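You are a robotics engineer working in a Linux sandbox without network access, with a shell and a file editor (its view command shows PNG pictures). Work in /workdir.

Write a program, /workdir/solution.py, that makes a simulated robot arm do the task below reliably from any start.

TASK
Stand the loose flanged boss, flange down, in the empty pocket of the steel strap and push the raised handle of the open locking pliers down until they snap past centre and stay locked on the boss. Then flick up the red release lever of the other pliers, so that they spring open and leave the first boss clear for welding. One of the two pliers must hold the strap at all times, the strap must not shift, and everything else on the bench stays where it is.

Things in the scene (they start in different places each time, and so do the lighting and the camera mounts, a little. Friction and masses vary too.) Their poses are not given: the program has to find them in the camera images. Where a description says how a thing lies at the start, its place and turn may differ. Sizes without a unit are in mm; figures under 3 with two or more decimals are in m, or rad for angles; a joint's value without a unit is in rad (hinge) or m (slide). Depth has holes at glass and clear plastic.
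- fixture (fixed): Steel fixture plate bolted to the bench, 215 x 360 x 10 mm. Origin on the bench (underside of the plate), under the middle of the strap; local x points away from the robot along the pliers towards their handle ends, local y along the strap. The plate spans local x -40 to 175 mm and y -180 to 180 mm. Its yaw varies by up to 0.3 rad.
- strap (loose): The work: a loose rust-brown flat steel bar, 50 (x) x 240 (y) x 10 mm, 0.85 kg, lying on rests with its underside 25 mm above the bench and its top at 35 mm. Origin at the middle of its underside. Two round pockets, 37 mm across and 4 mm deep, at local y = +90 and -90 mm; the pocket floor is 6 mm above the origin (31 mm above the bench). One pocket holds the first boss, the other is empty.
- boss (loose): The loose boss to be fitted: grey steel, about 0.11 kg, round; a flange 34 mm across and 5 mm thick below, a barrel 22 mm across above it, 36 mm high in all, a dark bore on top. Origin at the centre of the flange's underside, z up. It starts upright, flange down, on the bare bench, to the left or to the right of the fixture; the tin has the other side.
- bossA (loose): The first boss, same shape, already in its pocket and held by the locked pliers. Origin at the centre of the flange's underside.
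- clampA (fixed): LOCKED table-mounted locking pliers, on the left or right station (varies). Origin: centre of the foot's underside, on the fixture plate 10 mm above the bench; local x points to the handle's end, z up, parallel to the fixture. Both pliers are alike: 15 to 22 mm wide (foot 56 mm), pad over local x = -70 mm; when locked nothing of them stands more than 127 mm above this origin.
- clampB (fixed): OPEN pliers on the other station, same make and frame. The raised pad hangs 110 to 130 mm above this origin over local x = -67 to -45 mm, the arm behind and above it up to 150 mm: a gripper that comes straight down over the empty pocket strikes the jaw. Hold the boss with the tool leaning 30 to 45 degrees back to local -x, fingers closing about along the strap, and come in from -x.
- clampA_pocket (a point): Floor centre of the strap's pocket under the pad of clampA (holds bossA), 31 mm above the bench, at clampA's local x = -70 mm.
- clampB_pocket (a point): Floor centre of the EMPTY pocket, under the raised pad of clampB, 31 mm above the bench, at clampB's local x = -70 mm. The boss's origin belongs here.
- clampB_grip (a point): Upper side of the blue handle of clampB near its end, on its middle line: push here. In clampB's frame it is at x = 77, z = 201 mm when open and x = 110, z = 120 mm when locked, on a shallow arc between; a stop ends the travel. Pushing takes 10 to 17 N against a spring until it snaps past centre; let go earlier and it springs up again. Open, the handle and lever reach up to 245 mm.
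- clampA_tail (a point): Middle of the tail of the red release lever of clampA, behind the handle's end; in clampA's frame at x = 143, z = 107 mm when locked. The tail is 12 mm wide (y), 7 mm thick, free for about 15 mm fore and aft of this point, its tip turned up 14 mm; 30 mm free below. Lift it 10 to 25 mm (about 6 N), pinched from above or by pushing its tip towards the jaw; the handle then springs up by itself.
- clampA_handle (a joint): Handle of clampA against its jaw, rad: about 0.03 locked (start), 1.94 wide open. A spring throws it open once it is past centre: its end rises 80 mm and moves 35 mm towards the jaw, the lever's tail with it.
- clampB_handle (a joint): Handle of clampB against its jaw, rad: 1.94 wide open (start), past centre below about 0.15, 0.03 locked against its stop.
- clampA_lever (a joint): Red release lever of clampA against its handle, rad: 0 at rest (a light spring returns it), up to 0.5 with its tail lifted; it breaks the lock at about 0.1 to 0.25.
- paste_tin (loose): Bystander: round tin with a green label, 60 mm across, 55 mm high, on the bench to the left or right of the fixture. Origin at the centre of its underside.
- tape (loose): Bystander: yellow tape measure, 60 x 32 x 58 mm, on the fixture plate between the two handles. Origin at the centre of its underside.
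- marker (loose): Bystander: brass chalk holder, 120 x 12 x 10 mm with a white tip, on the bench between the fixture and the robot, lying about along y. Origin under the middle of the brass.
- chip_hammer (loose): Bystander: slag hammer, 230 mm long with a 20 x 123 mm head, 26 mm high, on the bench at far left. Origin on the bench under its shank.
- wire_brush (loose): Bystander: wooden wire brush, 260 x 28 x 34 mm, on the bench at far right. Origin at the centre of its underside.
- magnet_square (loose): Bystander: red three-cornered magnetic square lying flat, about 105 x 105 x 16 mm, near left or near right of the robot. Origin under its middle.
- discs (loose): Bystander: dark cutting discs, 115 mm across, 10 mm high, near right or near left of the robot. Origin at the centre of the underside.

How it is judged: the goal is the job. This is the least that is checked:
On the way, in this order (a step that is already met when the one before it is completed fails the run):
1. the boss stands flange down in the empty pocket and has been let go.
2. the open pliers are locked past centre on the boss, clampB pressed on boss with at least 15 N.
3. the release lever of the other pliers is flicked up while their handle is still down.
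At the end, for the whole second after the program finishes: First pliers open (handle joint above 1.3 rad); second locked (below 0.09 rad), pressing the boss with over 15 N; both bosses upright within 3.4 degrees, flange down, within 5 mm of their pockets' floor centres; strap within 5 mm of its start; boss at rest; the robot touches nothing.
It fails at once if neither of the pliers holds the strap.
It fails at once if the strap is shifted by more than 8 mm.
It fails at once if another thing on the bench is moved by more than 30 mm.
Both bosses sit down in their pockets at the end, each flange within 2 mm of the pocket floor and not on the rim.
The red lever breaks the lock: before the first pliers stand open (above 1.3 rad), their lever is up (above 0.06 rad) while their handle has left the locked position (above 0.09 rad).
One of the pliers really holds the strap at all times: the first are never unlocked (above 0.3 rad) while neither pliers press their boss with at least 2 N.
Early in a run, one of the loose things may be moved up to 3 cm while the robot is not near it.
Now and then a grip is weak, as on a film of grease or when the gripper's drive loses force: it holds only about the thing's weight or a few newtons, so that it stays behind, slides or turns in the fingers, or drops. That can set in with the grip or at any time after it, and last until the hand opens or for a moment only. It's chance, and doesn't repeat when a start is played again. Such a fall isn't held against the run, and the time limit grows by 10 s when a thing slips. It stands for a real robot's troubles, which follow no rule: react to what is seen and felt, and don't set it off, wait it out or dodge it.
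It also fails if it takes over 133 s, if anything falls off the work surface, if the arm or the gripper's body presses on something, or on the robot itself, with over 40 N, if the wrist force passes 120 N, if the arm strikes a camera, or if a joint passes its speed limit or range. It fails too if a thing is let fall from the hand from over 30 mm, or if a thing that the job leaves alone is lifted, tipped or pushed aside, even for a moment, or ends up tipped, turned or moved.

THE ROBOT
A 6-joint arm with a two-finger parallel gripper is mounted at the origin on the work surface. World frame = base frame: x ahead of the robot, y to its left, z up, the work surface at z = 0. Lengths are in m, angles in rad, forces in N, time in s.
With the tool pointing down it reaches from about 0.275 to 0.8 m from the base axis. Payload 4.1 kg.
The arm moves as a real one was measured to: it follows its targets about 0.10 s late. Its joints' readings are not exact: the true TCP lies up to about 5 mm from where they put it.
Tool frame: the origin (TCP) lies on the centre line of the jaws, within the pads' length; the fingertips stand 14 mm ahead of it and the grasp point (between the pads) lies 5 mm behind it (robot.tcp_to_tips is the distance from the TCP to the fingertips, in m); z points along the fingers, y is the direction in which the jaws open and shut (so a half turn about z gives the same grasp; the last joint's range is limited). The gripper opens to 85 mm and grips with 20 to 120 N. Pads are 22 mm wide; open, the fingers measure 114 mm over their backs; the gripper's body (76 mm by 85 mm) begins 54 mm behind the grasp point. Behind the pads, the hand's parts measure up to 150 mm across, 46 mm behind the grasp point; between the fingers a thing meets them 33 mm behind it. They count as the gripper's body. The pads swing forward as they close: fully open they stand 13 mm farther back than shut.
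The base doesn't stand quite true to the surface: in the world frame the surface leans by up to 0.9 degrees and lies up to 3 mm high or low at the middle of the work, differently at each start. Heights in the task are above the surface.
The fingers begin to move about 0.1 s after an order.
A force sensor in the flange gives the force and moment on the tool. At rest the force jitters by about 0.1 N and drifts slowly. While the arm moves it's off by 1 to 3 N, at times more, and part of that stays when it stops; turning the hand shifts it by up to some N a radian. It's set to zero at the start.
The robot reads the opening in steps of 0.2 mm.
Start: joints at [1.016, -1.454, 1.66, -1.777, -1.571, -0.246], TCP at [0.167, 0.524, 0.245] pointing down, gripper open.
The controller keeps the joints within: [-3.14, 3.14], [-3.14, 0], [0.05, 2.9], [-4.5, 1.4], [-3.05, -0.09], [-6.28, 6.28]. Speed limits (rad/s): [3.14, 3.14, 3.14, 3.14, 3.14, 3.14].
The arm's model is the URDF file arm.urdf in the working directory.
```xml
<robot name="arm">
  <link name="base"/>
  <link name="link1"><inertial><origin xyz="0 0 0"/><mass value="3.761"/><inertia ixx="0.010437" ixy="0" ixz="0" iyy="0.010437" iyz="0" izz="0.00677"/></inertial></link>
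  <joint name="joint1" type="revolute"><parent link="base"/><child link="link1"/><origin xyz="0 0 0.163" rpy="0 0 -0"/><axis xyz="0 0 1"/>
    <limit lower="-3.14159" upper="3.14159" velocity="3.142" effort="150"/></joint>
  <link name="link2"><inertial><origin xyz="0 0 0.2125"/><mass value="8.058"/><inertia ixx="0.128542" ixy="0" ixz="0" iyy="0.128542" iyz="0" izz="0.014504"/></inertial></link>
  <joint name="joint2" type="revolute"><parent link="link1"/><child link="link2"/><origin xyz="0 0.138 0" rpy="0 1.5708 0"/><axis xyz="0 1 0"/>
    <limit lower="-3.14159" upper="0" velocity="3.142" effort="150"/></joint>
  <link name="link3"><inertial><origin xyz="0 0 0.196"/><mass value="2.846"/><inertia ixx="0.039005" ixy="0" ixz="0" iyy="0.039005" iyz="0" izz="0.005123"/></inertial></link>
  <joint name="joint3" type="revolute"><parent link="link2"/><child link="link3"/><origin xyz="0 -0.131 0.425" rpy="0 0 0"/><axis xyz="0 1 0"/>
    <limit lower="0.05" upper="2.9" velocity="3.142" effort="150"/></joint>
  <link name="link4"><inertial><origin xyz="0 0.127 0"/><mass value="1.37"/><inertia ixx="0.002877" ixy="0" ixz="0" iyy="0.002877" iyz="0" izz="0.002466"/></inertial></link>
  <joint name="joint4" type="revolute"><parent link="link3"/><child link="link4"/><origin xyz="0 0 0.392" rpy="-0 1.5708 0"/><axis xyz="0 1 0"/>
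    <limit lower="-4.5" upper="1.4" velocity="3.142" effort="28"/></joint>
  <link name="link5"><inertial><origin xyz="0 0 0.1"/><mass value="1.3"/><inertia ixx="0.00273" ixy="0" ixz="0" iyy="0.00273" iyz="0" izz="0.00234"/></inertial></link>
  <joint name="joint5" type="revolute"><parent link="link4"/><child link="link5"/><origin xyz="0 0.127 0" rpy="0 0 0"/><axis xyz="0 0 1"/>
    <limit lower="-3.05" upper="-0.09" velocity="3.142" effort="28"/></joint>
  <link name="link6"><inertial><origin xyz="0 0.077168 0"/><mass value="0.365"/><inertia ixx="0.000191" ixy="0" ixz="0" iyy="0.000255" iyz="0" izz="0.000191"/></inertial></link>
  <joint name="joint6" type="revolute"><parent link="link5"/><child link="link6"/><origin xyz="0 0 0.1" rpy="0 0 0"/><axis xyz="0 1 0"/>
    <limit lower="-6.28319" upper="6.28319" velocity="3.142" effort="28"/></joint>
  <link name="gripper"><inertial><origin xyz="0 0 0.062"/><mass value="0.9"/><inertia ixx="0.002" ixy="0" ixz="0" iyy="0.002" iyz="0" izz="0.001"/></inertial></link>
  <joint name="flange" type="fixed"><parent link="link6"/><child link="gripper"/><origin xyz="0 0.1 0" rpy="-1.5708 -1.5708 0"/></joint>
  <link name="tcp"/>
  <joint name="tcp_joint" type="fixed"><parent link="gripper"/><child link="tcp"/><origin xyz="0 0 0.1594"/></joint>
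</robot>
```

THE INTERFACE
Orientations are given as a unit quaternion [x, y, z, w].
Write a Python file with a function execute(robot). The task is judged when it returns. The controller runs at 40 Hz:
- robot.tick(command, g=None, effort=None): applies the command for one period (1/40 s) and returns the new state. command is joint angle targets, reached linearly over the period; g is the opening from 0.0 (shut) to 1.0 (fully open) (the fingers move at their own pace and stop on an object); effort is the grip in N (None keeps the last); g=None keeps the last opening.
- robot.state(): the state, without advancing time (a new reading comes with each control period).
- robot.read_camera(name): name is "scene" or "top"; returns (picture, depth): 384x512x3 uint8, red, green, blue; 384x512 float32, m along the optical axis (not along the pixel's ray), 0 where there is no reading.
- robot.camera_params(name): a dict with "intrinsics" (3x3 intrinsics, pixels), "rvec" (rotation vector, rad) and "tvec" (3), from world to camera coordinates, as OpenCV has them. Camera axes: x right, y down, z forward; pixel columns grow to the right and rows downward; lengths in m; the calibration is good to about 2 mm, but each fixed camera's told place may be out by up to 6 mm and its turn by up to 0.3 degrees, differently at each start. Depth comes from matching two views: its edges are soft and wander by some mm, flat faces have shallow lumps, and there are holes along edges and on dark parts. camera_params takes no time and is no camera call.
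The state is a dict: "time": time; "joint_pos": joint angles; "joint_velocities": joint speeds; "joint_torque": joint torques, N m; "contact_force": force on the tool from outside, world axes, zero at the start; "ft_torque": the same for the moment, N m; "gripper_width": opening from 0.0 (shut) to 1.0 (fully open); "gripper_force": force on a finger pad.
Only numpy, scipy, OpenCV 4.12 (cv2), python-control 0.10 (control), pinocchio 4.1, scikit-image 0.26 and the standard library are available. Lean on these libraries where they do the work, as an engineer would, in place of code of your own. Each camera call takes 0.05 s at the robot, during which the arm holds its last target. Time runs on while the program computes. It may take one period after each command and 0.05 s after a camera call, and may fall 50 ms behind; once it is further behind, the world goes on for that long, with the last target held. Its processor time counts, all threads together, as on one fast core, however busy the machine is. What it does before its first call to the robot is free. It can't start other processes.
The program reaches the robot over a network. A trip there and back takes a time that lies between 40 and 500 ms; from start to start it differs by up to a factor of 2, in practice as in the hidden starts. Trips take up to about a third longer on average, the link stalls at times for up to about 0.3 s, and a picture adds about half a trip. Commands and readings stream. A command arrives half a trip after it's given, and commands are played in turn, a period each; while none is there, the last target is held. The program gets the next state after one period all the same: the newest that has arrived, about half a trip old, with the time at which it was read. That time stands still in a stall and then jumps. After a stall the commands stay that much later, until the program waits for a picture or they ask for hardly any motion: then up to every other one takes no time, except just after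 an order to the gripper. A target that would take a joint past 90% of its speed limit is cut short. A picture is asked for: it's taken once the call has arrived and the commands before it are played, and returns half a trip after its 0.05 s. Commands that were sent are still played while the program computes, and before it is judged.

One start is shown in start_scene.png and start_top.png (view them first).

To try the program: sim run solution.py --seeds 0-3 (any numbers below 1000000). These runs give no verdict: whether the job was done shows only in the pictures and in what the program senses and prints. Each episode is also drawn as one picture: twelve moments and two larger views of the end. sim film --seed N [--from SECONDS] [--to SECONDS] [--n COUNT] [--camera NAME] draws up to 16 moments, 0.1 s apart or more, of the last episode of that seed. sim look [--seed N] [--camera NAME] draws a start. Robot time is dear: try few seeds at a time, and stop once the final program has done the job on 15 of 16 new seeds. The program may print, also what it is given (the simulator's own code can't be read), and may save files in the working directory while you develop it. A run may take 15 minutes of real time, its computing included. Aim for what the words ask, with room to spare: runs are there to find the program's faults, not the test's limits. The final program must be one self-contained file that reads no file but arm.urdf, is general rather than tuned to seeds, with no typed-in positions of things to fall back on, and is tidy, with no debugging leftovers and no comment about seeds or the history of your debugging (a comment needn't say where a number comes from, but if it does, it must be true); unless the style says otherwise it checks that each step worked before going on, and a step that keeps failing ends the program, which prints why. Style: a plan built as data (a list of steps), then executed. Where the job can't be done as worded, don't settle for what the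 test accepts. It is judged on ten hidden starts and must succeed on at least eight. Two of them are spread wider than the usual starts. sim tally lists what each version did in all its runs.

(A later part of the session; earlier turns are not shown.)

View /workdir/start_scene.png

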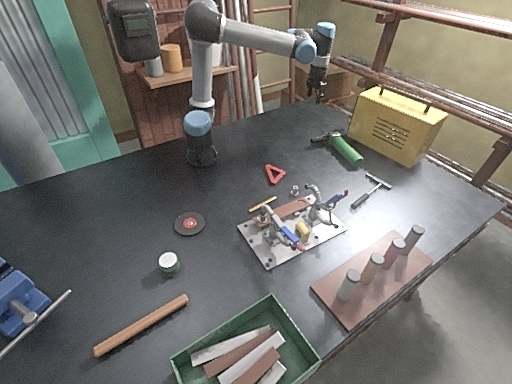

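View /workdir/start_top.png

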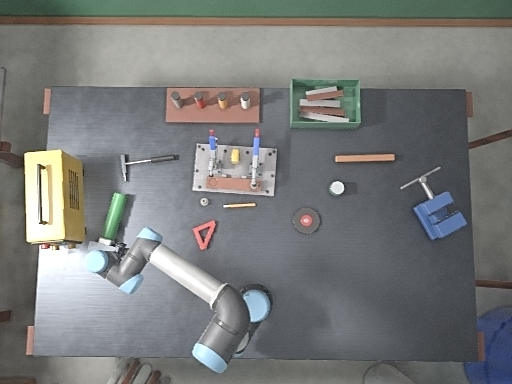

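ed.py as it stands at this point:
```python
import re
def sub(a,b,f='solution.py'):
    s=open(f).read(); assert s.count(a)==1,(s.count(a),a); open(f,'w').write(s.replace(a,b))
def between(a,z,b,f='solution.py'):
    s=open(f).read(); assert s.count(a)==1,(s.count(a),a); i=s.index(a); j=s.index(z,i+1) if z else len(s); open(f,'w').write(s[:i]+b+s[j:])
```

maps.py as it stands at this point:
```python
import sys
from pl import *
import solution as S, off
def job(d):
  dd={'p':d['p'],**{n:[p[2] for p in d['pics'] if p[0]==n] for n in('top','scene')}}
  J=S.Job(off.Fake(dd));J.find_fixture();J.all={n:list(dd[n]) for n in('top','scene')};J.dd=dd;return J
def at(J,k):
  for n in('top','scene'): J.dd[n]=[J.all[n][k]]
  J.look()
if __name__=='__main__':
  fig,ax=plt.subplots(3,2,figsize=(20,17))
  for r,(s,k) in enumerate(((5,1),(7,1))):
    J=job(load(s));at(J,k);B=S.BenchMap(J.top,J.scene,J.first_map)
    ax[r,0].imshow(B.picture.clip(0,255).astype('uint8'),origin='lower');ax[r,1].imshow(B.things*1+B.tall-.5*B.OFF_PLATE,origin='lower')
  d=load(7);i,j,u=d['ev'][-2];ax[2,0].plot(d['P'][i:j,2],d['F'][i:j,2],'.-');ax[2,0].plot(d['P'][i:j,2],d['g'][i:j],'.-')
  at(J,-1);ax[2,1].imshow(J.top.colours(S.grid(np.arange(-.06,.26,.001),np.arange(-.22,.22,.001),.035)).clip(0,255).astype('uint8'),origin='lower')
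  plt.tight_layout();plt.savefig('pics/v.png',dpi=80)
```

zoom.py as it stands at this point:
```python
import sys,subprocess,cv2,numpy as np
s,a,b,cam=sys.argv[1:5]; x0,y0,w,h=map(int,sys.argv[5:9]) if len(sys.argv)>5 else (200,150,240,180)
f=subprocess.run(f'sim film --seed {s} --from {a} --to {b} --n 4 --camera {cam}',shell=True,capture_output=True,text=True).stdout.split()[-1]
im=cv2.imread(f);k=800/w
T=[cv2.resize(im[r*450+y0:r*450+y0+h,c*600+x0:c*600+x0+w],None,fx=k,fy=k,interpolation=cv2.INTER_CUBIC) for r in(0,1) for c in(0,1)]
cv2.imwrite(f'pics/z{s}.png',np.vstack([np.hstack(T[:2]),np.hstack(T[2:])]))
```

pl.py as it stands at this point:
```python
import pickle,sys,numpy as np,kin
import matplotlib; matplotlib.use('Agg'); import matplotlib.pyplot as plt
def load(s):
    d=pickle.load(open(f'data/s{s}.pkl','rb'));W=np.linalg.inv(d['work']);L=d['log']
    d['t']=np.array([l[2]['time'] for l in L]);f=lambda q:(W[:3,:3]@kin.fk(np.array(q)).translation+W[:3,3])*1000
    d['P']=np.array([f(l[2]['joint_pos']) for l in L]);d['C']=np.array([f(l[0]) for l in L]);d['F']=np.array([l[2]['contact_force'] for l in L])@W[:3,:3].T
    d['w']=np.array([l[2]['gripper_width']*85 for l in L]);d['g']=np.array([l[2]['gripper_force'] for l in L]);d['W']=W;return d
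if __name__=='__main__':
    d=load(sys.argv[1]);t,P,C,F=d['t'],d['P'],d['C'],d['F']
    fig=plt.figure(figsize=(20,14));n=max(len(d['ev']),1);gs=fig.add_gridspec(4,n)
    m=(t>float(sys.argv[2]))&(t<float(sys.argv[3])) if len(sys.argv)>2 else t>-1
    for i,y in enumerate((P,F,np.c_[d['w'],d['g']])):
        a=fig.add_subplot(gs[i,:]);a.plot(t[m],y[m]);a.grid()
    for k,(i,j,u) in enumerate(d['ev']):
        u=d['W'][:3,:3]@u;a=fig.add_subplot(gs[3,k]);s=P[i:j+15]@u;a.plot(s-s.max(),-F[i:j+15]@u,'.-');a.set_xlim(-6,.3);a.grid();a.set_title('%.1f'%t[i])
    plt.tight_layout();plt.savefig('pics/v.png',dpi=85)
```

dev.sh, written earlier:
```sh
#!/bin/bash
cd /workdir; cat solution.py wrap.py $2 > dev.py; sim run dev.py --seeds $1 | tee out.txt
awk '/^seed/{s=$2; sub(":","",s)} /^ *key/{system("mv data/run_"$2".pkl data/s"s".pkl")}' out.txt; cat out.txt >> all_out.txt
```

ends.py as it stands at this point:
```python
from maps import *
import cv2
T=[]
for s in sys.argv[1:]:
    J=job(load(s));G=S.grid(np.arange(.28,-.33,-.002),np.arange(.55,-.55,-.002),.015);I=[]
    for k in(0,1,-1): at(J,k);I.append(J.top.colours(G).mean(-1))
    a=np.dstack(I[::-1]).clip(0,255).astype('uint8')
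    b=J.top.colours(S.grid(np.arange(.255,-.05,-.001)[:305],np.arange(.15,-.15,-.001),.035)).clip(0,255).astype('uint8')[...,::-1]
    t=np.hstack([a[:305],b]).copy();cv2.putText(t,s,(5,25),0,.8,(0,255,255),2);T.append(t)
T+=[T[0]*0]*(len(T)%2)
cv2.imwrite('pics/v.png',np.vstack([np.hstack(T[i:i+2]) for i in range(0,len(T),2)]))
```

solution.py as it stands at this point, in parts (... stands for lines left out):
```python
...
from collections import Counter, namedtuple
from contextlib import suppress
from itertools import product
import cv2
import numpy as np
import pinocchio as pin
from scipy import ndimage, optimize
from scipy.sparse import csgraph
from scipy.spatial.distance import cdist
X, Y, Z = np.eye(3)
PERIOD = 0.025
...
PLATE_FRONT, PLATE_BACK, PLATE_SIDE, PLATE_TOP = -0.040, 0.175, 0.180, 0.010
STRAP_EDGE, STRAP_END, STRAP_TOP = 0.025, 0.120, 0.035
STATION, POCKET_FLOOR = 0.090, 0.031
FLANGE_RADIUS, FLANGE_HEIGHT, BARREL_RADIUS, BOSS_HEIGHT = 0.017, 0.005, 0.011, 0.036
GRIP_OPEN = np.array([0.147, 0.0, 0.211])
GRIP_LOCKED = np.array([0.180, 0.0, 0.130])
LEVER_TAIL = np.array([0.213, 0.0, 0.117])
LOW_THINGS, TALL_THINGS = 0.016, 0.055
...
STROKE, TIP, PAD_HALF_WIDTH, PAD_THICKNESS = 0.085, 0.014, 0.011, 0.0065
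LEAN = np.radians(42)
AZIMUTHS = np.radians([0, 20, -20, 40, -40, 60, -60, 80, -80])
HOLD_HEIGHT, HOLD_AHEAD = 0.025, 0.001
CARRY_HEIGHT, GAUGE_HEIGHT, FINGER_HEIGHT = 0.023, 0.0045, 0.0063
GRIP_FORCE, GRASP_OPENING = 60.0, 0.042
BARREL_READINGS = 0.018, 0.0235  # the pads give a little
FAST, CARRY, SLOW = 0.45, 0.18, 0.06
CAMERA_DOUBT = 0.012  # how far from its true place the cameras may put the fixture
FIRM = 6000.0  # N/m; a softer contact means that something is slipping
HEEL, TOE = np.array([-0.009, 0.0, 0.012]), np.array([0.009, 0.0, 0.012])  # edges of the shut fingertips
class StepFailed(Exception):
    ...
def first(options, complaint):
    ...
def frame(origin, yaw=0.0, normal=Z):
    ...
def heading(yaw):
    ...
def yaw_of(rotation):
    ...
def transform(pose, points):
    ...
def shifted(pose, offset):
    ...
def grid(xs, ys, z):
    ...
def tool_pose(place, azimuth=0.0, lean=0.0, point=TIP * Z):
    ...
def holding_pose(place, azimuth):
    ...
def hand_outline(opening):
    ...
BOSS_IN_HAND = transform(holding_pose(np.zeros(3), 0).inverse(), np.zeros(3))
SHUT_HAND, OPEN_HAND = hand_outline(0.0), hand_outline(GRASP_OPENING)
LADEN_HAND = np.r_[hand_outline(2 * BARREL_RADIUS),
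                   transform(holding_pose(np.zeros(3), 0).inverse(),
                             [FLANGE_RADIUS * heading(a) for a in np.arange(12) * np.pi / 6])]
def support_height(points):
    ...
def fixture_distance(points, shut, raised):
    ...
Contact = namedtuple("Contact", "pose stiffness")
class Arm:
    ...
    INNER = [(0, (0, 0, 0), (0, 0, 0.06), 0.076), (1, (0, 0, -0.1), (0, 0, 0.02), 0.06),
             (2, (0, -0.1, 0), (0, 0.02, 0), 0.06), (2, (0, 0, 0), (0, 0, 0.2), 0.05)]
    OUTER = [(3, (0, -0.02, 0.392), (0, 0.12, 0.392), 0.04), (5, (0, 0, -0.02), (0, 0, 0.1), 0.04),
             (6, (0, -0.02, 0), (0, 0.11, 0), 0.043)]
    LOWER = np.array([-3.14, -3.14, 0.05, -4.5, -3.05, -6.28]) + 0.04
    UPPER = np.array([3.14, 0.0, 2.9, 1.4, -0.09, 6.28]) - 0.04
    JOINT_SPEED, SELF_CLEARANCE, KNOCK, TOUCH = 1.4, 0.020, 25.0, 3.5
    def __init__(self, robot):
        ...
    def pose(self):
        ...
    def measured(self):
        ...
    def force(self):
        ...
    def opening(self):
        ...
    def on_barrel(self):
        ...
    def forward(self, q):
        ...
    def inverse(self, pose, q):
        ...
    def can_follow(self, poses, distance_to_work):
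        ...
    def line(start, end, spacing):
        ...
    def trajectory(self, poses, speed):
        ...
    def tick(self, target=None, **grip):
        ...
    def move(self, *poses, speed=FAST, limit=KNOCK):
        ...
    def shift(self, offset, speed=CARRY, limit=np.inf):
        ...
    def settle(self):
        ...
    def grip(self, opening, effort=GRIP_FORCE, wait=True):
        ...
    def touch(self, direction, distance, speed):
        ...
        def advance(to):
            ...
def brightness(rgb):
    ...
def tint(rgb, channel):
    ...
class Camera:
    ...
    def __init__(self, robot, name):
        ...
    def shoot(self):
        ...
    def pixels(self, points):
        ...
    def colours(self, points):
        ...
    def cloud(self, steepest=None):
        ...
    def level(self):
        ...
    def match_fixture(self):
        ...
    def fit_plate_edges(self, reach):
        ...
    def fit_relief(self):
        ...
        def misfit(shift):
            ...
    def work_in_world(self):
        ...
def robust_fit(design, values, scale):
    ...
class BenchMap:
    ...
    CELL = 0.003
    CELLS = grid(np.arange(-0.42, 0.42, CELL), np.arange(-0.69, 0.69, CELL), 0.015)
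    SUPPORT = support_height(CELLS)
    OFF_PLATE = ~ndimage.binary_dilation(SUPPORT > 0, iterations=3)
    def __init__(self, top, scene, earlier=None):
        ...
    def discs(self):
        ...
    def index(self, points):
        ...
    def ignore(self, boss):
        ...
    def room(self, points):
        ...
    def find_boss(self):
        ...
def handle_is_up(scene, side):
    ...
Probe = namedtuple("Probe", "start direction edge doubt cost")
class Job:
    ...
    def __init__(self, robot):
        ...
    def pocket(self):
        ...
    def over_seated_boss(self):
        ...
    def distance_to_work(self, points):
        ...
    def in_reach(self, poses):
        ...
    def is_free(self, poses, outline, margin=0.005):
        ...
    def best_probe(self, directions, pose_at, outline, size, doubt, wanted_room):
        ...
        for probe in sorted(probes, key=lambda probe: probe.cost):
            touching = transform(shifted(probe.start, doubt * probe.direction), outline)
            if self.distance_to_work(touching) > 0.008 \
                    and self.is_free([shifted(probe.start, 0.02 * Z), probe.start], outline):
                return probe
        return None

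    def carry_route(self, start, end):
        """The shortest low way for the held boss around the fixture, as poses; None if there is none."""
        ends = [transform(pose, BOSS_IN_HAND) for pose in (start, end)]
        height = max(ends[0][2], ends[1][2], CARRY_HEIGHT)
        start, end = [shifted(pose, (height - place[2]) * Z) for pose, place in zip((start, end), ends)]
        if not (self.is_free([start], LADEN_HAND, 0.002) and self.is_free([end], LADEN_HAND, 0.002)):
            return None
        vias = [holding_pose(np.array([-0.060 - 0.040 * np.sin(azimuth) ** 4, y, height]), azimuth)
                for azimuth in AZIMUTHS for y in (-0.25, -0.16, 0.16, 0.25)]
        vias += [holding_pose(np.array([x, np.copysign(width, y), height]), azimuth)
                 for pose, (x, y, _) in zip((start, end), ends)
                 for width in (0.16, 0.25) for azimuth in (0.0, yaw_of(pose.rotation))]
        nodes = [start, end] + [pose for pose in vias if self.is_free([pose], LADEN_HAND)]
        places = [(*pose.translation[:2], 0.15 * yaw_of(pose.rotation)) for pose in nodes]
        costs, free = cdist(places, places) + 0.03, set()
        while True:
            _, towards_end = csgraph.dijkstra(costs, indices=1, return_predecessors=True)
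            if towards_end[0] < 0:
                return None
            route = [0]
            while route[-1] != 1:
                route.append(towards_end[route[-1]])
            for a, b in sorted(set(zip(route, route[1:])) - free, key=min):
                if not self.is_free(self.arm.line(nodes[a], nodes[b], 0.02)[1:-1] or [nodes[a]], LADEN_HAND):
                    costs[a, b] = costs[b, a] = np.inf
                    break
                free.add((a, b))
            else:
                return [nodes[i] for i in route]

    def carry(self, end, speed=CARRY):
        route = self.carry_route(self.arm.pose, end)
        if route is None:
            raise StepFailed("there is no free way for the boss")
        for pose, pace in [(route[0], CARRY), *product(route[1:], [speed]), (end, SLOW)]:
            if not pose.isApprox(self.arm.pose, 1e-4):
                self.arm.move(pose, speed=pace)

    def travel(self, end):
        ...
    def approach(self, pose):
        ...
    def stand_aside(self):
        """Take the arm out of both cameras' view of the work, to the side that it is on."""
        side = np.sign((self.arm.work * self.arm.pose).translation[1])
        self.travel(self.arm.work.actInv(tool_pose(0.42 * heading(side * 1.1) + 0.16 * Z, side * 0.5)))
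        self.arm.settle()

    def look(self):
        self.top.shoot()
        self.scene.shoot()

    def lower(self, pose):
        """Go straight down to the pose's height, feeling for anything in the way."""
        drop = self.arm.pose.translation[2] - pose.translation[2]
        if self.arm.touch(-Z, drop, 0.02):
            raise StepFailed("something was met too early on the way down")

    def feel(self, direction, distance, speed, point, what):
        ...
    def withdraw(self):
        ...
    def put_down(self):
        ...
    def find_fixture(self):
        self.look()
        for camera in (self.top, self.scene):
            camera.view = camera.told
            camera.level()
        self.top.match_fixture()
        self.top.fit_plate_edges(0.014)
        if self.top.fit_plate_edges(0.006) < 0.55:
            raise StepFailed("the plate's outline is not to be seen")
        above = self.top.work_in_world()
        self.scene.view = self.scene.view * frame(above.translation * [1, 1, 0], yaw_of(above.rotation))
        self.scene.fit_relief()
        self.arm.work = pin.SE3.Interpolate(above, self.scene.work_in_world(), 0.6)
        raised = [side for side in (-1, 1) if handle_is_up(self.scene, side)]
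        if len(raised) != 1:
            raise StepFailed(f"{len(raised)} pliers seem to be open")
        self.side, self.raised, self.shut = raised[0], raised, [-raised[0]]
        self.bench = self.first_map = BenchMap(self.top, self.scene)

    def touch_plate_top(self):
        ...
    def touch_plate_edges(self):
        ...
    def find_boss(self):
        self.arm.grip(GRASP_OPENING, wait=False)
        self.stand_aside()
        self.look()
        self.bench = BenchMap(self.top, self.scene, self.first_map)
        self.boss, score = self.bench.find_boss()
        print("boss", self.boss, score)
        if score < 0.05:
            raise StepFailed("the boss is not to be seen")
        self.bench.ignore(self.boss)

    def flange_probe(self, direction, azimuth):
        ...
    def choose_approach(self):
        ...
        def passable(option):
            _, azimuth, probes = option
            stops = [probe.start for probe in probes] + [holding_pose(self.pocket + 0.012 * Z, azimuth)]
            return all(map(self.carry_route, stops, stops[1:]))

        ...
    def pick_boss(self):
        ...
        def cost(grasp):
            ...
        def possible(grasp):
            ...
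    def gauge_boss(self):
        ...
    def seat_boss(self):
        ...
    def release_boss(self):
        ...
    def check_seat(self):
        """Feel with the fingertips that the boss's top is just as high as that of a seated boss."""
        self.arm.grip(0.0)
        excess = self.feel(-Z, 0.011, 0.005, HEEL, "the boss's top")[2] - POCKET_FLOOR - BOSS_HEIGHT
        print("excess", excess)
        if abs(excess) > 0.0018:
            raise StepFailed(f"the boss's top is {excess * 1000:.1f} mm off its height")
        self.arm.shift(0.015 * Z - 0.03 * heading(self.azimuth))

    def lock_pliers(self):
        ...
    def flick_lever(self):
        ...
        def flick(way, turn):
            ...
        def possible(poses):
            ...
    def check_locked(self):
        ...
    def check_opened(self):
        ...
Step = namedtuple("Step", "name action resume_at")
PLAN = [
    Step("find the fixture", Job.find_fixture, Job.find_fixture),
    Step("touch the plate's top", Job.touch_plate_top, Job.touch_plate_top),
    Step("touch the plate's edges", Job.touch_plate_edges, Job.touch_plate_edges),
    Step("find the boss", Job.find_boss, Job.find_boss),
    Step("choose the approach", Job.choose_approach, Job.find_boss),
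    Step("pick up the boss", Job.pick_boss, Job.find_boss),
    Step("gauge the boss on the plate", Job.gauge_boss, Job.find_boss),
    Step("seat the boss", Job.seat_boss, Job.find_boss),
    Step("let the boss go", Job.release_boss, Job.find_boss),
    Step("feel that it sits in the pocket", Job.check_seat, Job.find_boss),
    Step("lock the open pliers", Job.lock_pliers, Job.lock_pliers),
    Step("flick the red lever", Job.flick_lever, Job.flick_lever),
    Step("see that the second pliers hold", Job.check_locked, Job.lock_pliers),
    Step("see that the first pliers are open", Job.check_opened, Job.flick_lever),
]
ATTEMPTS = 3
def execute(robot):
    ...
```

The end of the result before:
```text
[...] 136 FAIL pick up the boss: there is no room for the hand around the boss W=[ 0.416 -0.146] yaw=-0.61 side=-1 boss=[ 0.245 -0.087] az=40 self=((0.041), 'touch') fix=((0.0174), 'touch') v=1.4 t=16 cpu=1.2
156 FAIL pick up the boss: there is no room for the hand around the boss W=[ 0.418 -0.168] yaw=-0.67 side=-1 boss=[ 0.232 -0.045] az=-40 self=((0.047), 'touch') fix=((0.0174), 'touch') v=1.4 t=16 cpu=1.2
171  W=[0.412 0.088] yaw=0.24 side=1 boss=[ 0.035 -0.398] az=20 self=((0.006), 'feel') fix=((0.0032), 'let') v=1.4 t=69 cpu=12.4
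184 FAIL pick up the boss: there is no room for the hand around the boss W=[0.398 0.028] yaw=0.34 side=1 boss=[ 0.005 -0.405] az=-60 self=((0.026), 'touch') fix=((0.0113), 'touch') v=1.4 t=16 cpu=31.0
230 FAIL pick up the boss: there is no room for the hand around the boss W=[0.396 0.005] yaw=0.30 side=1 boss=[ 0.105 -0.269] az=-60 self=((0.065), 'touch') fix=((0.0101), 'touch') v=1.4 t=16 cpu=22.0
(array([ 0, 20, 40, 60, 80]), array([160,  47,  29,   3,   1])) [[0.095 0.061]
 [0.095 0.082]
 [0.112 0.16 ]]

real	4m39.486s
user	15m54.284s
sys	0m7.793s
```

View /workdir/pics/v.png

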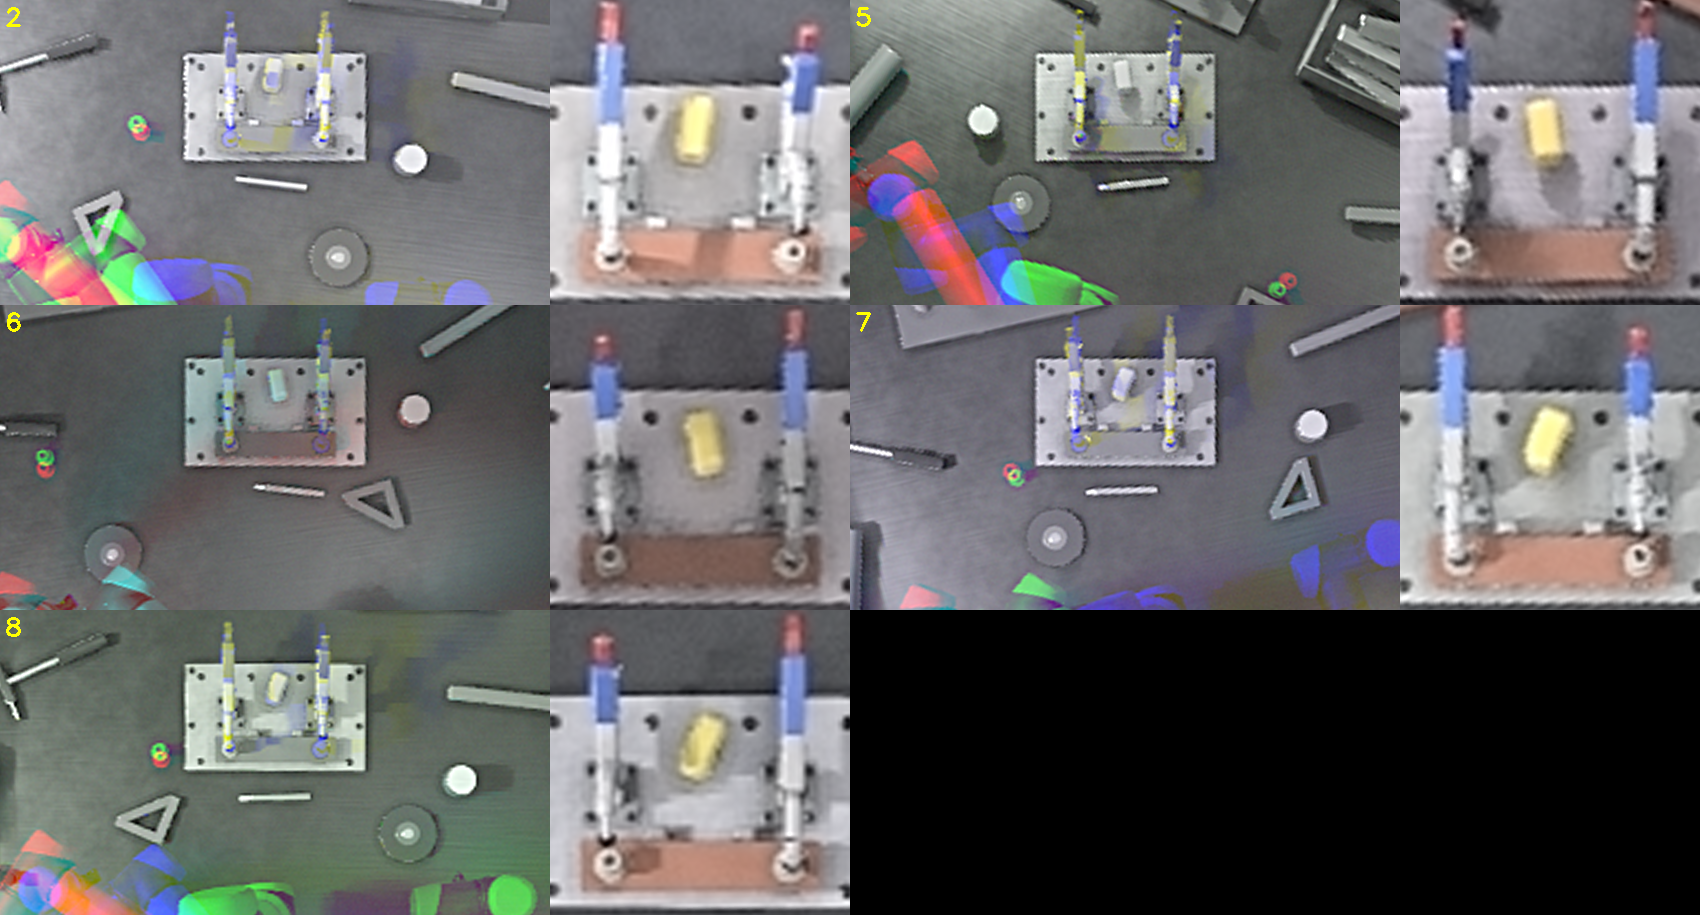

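```bash
cd /workdir; python - <<'E'
from ed import *
sub('''        self.travel(self.arm.work.actInv(tool_pose(0.42 * heading(side * 1.1) + 0.16 * Z, side * 0.5)))''','''        bearing = 0.2 + 1.1 * side  # the forearm lies to the right of the hand
        self.travel(self.arm.work.actInv(tool_pose(0.44 * heading(bearing) + 0.16 * Z, side * 0.5)))''')
sub('''        self.look()
        self.bench = BenchMap(self.top, self.scene, self.first_map)''','''        self.look()
        self.top.fit_plate_edges(0.008)
        self.bench = BenchMap(self.top, self.scene, self.first_map)''')
sub('def carry_route(self, start, end):','def carry_route(self, start, end, margin=0.006):')
sub('if self.is_free([pose], LADEN_HAND)]','if self.is_free([pose], LADEN_HAND, margin)]')
sub('or [nodes[a]], LADEN_HAND):','or [nodes[a]], LADEN_HAND, margin):')
sub('route = self.carry_route(self.arm.pose, end)','route = self.carry_route(self.arm.pose, end) or self.carry_route(self.arm.pose, end, margin=0.002)')
sub('''            return all(map(self.carry_route''','''            drawn_back = shifted(stops[-1], 0.035 * Z - 0.025 * heading(azimuth))
            return self.in_reach([drawn_back]) and all(map(self.carry_route''')
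sub('0.015 * Z - 0.03 * heading(self.azimuth)','0.015 * Z - 0.02 * heading(self.azimuth)')
between('    def lower(self','    def feel','')
E
cat > inj1.py <<'E'
_tick=Arm.tick; _fired=[]
def _tk(self,target=None,**g):
    if self.laden and not _fired:
        b=transform(self.pose,BOSS_IN_HAND)
        if COND: _fired.append(0); print('INJECT at',b)
    if _fired and _fired[0]<14:
        _fired[0]+=1; g=dict(g=.29 if _fired[0]<14 else 0)
    _tick(self,target,**g)
Arm.tick=_tk
E
sed 's/COND/abs(b[1])<.03/' inj1.py > i1.py; sed 's/COND/b[2]>.04 and b[0]>-.007/' inj1.py > i2.py
cat >> i1.py <<'E'
_sb=Job.seat_boss
def _s(self): self.error[0]+=.0028; _sb(self)
PLAN[:]=[s._replace(action=_s) if s.action is _sb else s for s in PLAN]
E
./dev.sh 9 i1.py;  ./dev.sh 12 i2.py
```

```text
seed 9: ran (48.15 s, 1.15 s of it while the program computed)
  peaks (forces smoothed over 0.04 s; joint_speed as a share of its limit): {'wrist_N': 78.23, 'joint_speed': 0.45}
  printed:
      0.0 s  find the fixture: done
       touch [-0. -0. -1.] 11.11 of 24.0 k=73
      8.8 s  touch the plate's top: done
       touch [0. 1. 0.] 7.27 of 24.0 k=25
       touch [1. 0. 0.] 11.60 of 24.0 k=40
     20.3 s  touch the plate's edges: done
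    boss [-0.1289  0.4508  0.    ] 0.21756896
     21.9 s  find the boss: done
    azimuth 20.0 [array([-0.0045, -0.18  ,  0.    ]), array([-0.04  , -0.1395,  0.    ])]
     21.9 s  choose the approach: done
     31.5 s  pick up the boss: done
    INJECT at [-0.0759  0.0295  0.023 ]
     35.2 s  gauge the boss on the plate: FAILED, the boss has slipped from the fingers
    boss [ 0.142  -0.1485  0.01  ] -0.0064175176
     38.3 s  find the boss: FAILED, the boss is not to be seen
    boss [0.0465 0.1672 0.01  ] -0.005004053
     41.4 s  find the boss: FAILED, the boss is not to be seen
    boss [0.0465 0.1553 0.01  ] -0.008383416
     44.5 s  find the boss: FAILED, the boss is not to be seen
    Giving up: could not find the boss in 3 attempts, because the boss is not to be seen.
    key 0.00287
seed 9 drawn, picture: /workdir/pics/film_15_9.png
1 run
seed 12: ran (59.33 s, 1.56 s of it while the program computed)
  peaks (forces smoothed over 0.04 s; joint_speed as a share of its limit): {'wrist_N': 33.01, 'joint_speed': 0.45}
  printed:
      0.0 s  find the fixture: done
       touch [-0. -0. -1.] 3.30 of 24.0 k=58
      5.1 s  touch the plate's top: done
       touch [-0. -1. -0.] 16.21 of 24.0 k=23
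       touch [1. 0. 0.] 11.32 of 24.0 k=36
     16.4 s  touch the plate's edges: done
    boss [0.0026 0.4148 0.    ] 0.28529644
     18.1 s  find the boss: done
    azimuth -20.0 [array([-0.0045,  0.18  ,  0.    ]), array([-0.04  ,  0.1395,  0.    ])]
     18.1 s  choose the approach: done
     24.9 s  pick up the boss: done
       touch [-0. -0. -1.] 13.54 of 18.0 k=50
       touch [-0. -1. -0.] 6.12 of 11.6 k=21
       touch [-0. -0. -1.] 13.86 of 18.0 k=54
       touch [1. 0. 0.] 10.15 of 18.0 k=22
    error [ 0.0011 -0.0003 -0.0014]
     40.5 s  gauge the boss on the plate: done
    INJECT at [-0.0061  0.0957  0.0426]
     42.5 s  seat the boss: FAILED, the boss has slipped from the fingers
       touch [-0. -0. -1.] 2.83 of 23.5 k=50
    boss [-0.1407 -0.061   0.    ] 0.4475565
     50.7 s  find the boss: done
    azimuth 40.0 [array([-0.0045,  0.18  ,  0.    ]), array([-0.04  , -0.1395,  0.    ])]
     50.7 s  choose the approach: done
     50.7 s  pick up the boss: FAILED, there is no free way for the hand
    boss [-0.1407 -0.0611  0.    ] 0.4361046
     53.4 s  find the boss: done
    azimuth 40.0 [array([-0.0045,  0.18  ,  0.    ]), array([-0.04  , -0.1395,  0.    ])]
     53.4 s  choose the approach: done
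     53.4 s  pick up the boss: FAILED, there is no free way for the hand
    boss [-0.1406 -0.0612  0.    ] 0.46134925
     56.1 s  find the boss: done
    azimuth 40.0 [array([-0.0045,  0.18  ,  0.    ]), array([-0.04  , -0.1395,  0.    ])]
     56.1 s  choose the approach: done
     56.1 s  pick up the boss: FAILED, there is no room for the hand around the boss
    Giving up: could not pick up the boss in 3 attempts, because there is no room for the hand around the boss.
    key -0.01258
seed 12 drawn, picture: /workdir/pics/film_16_12.png
1 run
```

```bash
cd /workdir; cat > m2.py <<'E'
from maps import *
A=[tuple(map(int,a.split(':'))) for a in sys.argv[1:]]
fig,ax=plt.subplots(len(A),2,figsize=(20,7*len(A)),squeeze=False)
for r,(s,k) in enumerate(A):
    J=job(load(s));at(J,k)
    for c,cam in enumerate((J.top,J.scene)):
        ax[r,c].imshow(cam.colours(S.grid(np.arange(-.25,.1,.001),np.arange(-.25,.25,.001),.015)).clip(0,255).astype('uint8'),origin='lower',extent=(-250,250,-250,100))
plt.tight_layout();plt.savefig('pics/v.png',dpi=80)
E
python m2.py 9:2 12:2; python zoom.py 12 42.2 47.5 scene 180 160 160 120; python - <<'E'
from pl import *
np.set_printoptions(precision=1,suppress=True)
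d=load(12)
for i in np.flatnonzero((d['t']>42)&(d['t']<49))[::7]: print('%.2f'%d['t'][i],d['P'][i],d['F'][i],'%.1f %.1f'%(d['g'][i],d['w'][i]))
E
```

View /workdir/pics/v.png

View /workdir/pics/z12.png

```text
42.02 [-28.1 113.4  67.5] [ 1.1  1.9 -1.6] 59.0 20.0
42.20 [-20.  106.7  67.5] [ 0.9  2.  -1.4] 59.0 20.0
42.38 [-11.9 100.   67.5] [ 1.1  2.3 -0.7] 59.0 20.0
42.55 [-3.8 93.4 67.6] [1.3 2.7 0.3] 0.0 24.5
42.73 [ 0.  90.1 67.6] [ 1.5  1.8 -0.2] 0.1 24.7
42.90 [ 0.8 89.9 64.9] [-2.7  2.4 18. ] 58.1 19.5
43.08 [ 1.  89.9 64.9] [-3.   2.5 18.4] 58.1 19.5
43.25 [ 1.  89.9 65. ] [-3.3  2.1 18.5] 58.1 19.5
43.42 [ 1.  89.9 64.9] [-3.1  2.2 18.1] 58.1 19.5
43.60 [ 1.  89.9 65. ] [-3.3  2.  18.2] 58.1 19.5
43.77 [ 1.  89.9 65. ] [-2.8  2.4 18.6] 58.1 19.5
43.95 [ 1.  89.9 64.9] [-3.   2.3 18.3] 58.1 19.5
44.21 [ 1.  89.9 64.9] [-2.8  2.4 18.1] 58.1 19.5
44.38 [ 1.  89.9 64.9] [-2.9  2.2 18.2] 58.1 19.5
44.56 [-0.9 91.2 65. ] [ 5.7 -0.6 13.5] 58.3 19.5
44.73 [-8.3 96.  65.2] [  7.4 -11.   13.1] 58.6 19.5
44.91 [-16.6 102.1  65.2] [  7.2 -11.1  13.3] 58.7 19.5
45.08 [-25.  108.4  65.2] [  8.3 -10.7  14.5] 58.7 19.5
45.26 [-33.4 115.   65.1] [ 6.7 -6.6 15.1] 58.8 19.5
45.43 [-41.9 121.7  65. ] [ 5.4 -1.6 14.2] 58.9 19.5
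45.61 [-51.3 128.2  63.6] [ 1.5  1.1 -2.5] 58.6 19.5
45.78 [-59.9 134.6  63.3] [ 1.9  1.5 -1.4] 58.7 19.5
45.96 [-66.3 139.4  63.3] [ 1.2  1.8 -1.5] 58.7 19.5
46.13 [-66.9 139.9  60.2] [ 2.1  1.5 -1.1] 59.0 19.5
46.31 [-66.9 139.8  50.5] [ 1.6  2.1 -1. ] 59.0 19.5
46.48 [-67.  139.8  47.4] [ 1.6  2.3 -1.2] 59.0 19.5
46.66 [-67.  139.8  47.4] [ 1.7  1.9 -1. ] 59.0 19.5
46.83 [-67.  139.9  47.3] [ 1.8  2.3 -1.2] 59.0 19.5
47.01 [-67.  139.9  45.7] [ 1.5  2.1 -0.7] 59.0 19.5
47.18 [-66.6 139.8  44.4] [-1.8  2.3 12.3] 60.0 19.5
47.36 [-66.  139.7  44. ] [-5.9  2.5 31.3] 61.6 19.5
47.53 [-66.7 139.9  44.7] [ 1.5  1.7 -1.3] 59.1 19.5
47.71 [-67.  139.9  45.4] [ 2.2  1.4 -1.2] 59.1 19.5
47.88 [-67.  139.8  45.3] [ 2.1  1.8 -1.3] 59.1 19.5
48.06 [-66.9 139.8  45.4] [ 1.8  1.9 -0.3] 0.0 37.7
48.23 [-66.9 139.8  45.4] [ 1.9  2.2 -0.3] 0.0 42.0
48.41 [-67.  139.8  45.4] [1.7 1.6 0. ] 0.0 42.0
48.58 [-71.6 141.5  50.7] [ 2.7  2.2 -1.6] 0.0 42.0
48.76 [-88.5 148.   71.3] [2.5 2.2 0.8] 0.0 42.0
48.93 [-97.7 151.3  82.4] [ 1.1  2.5 -0. ] 0.0 42.0
```

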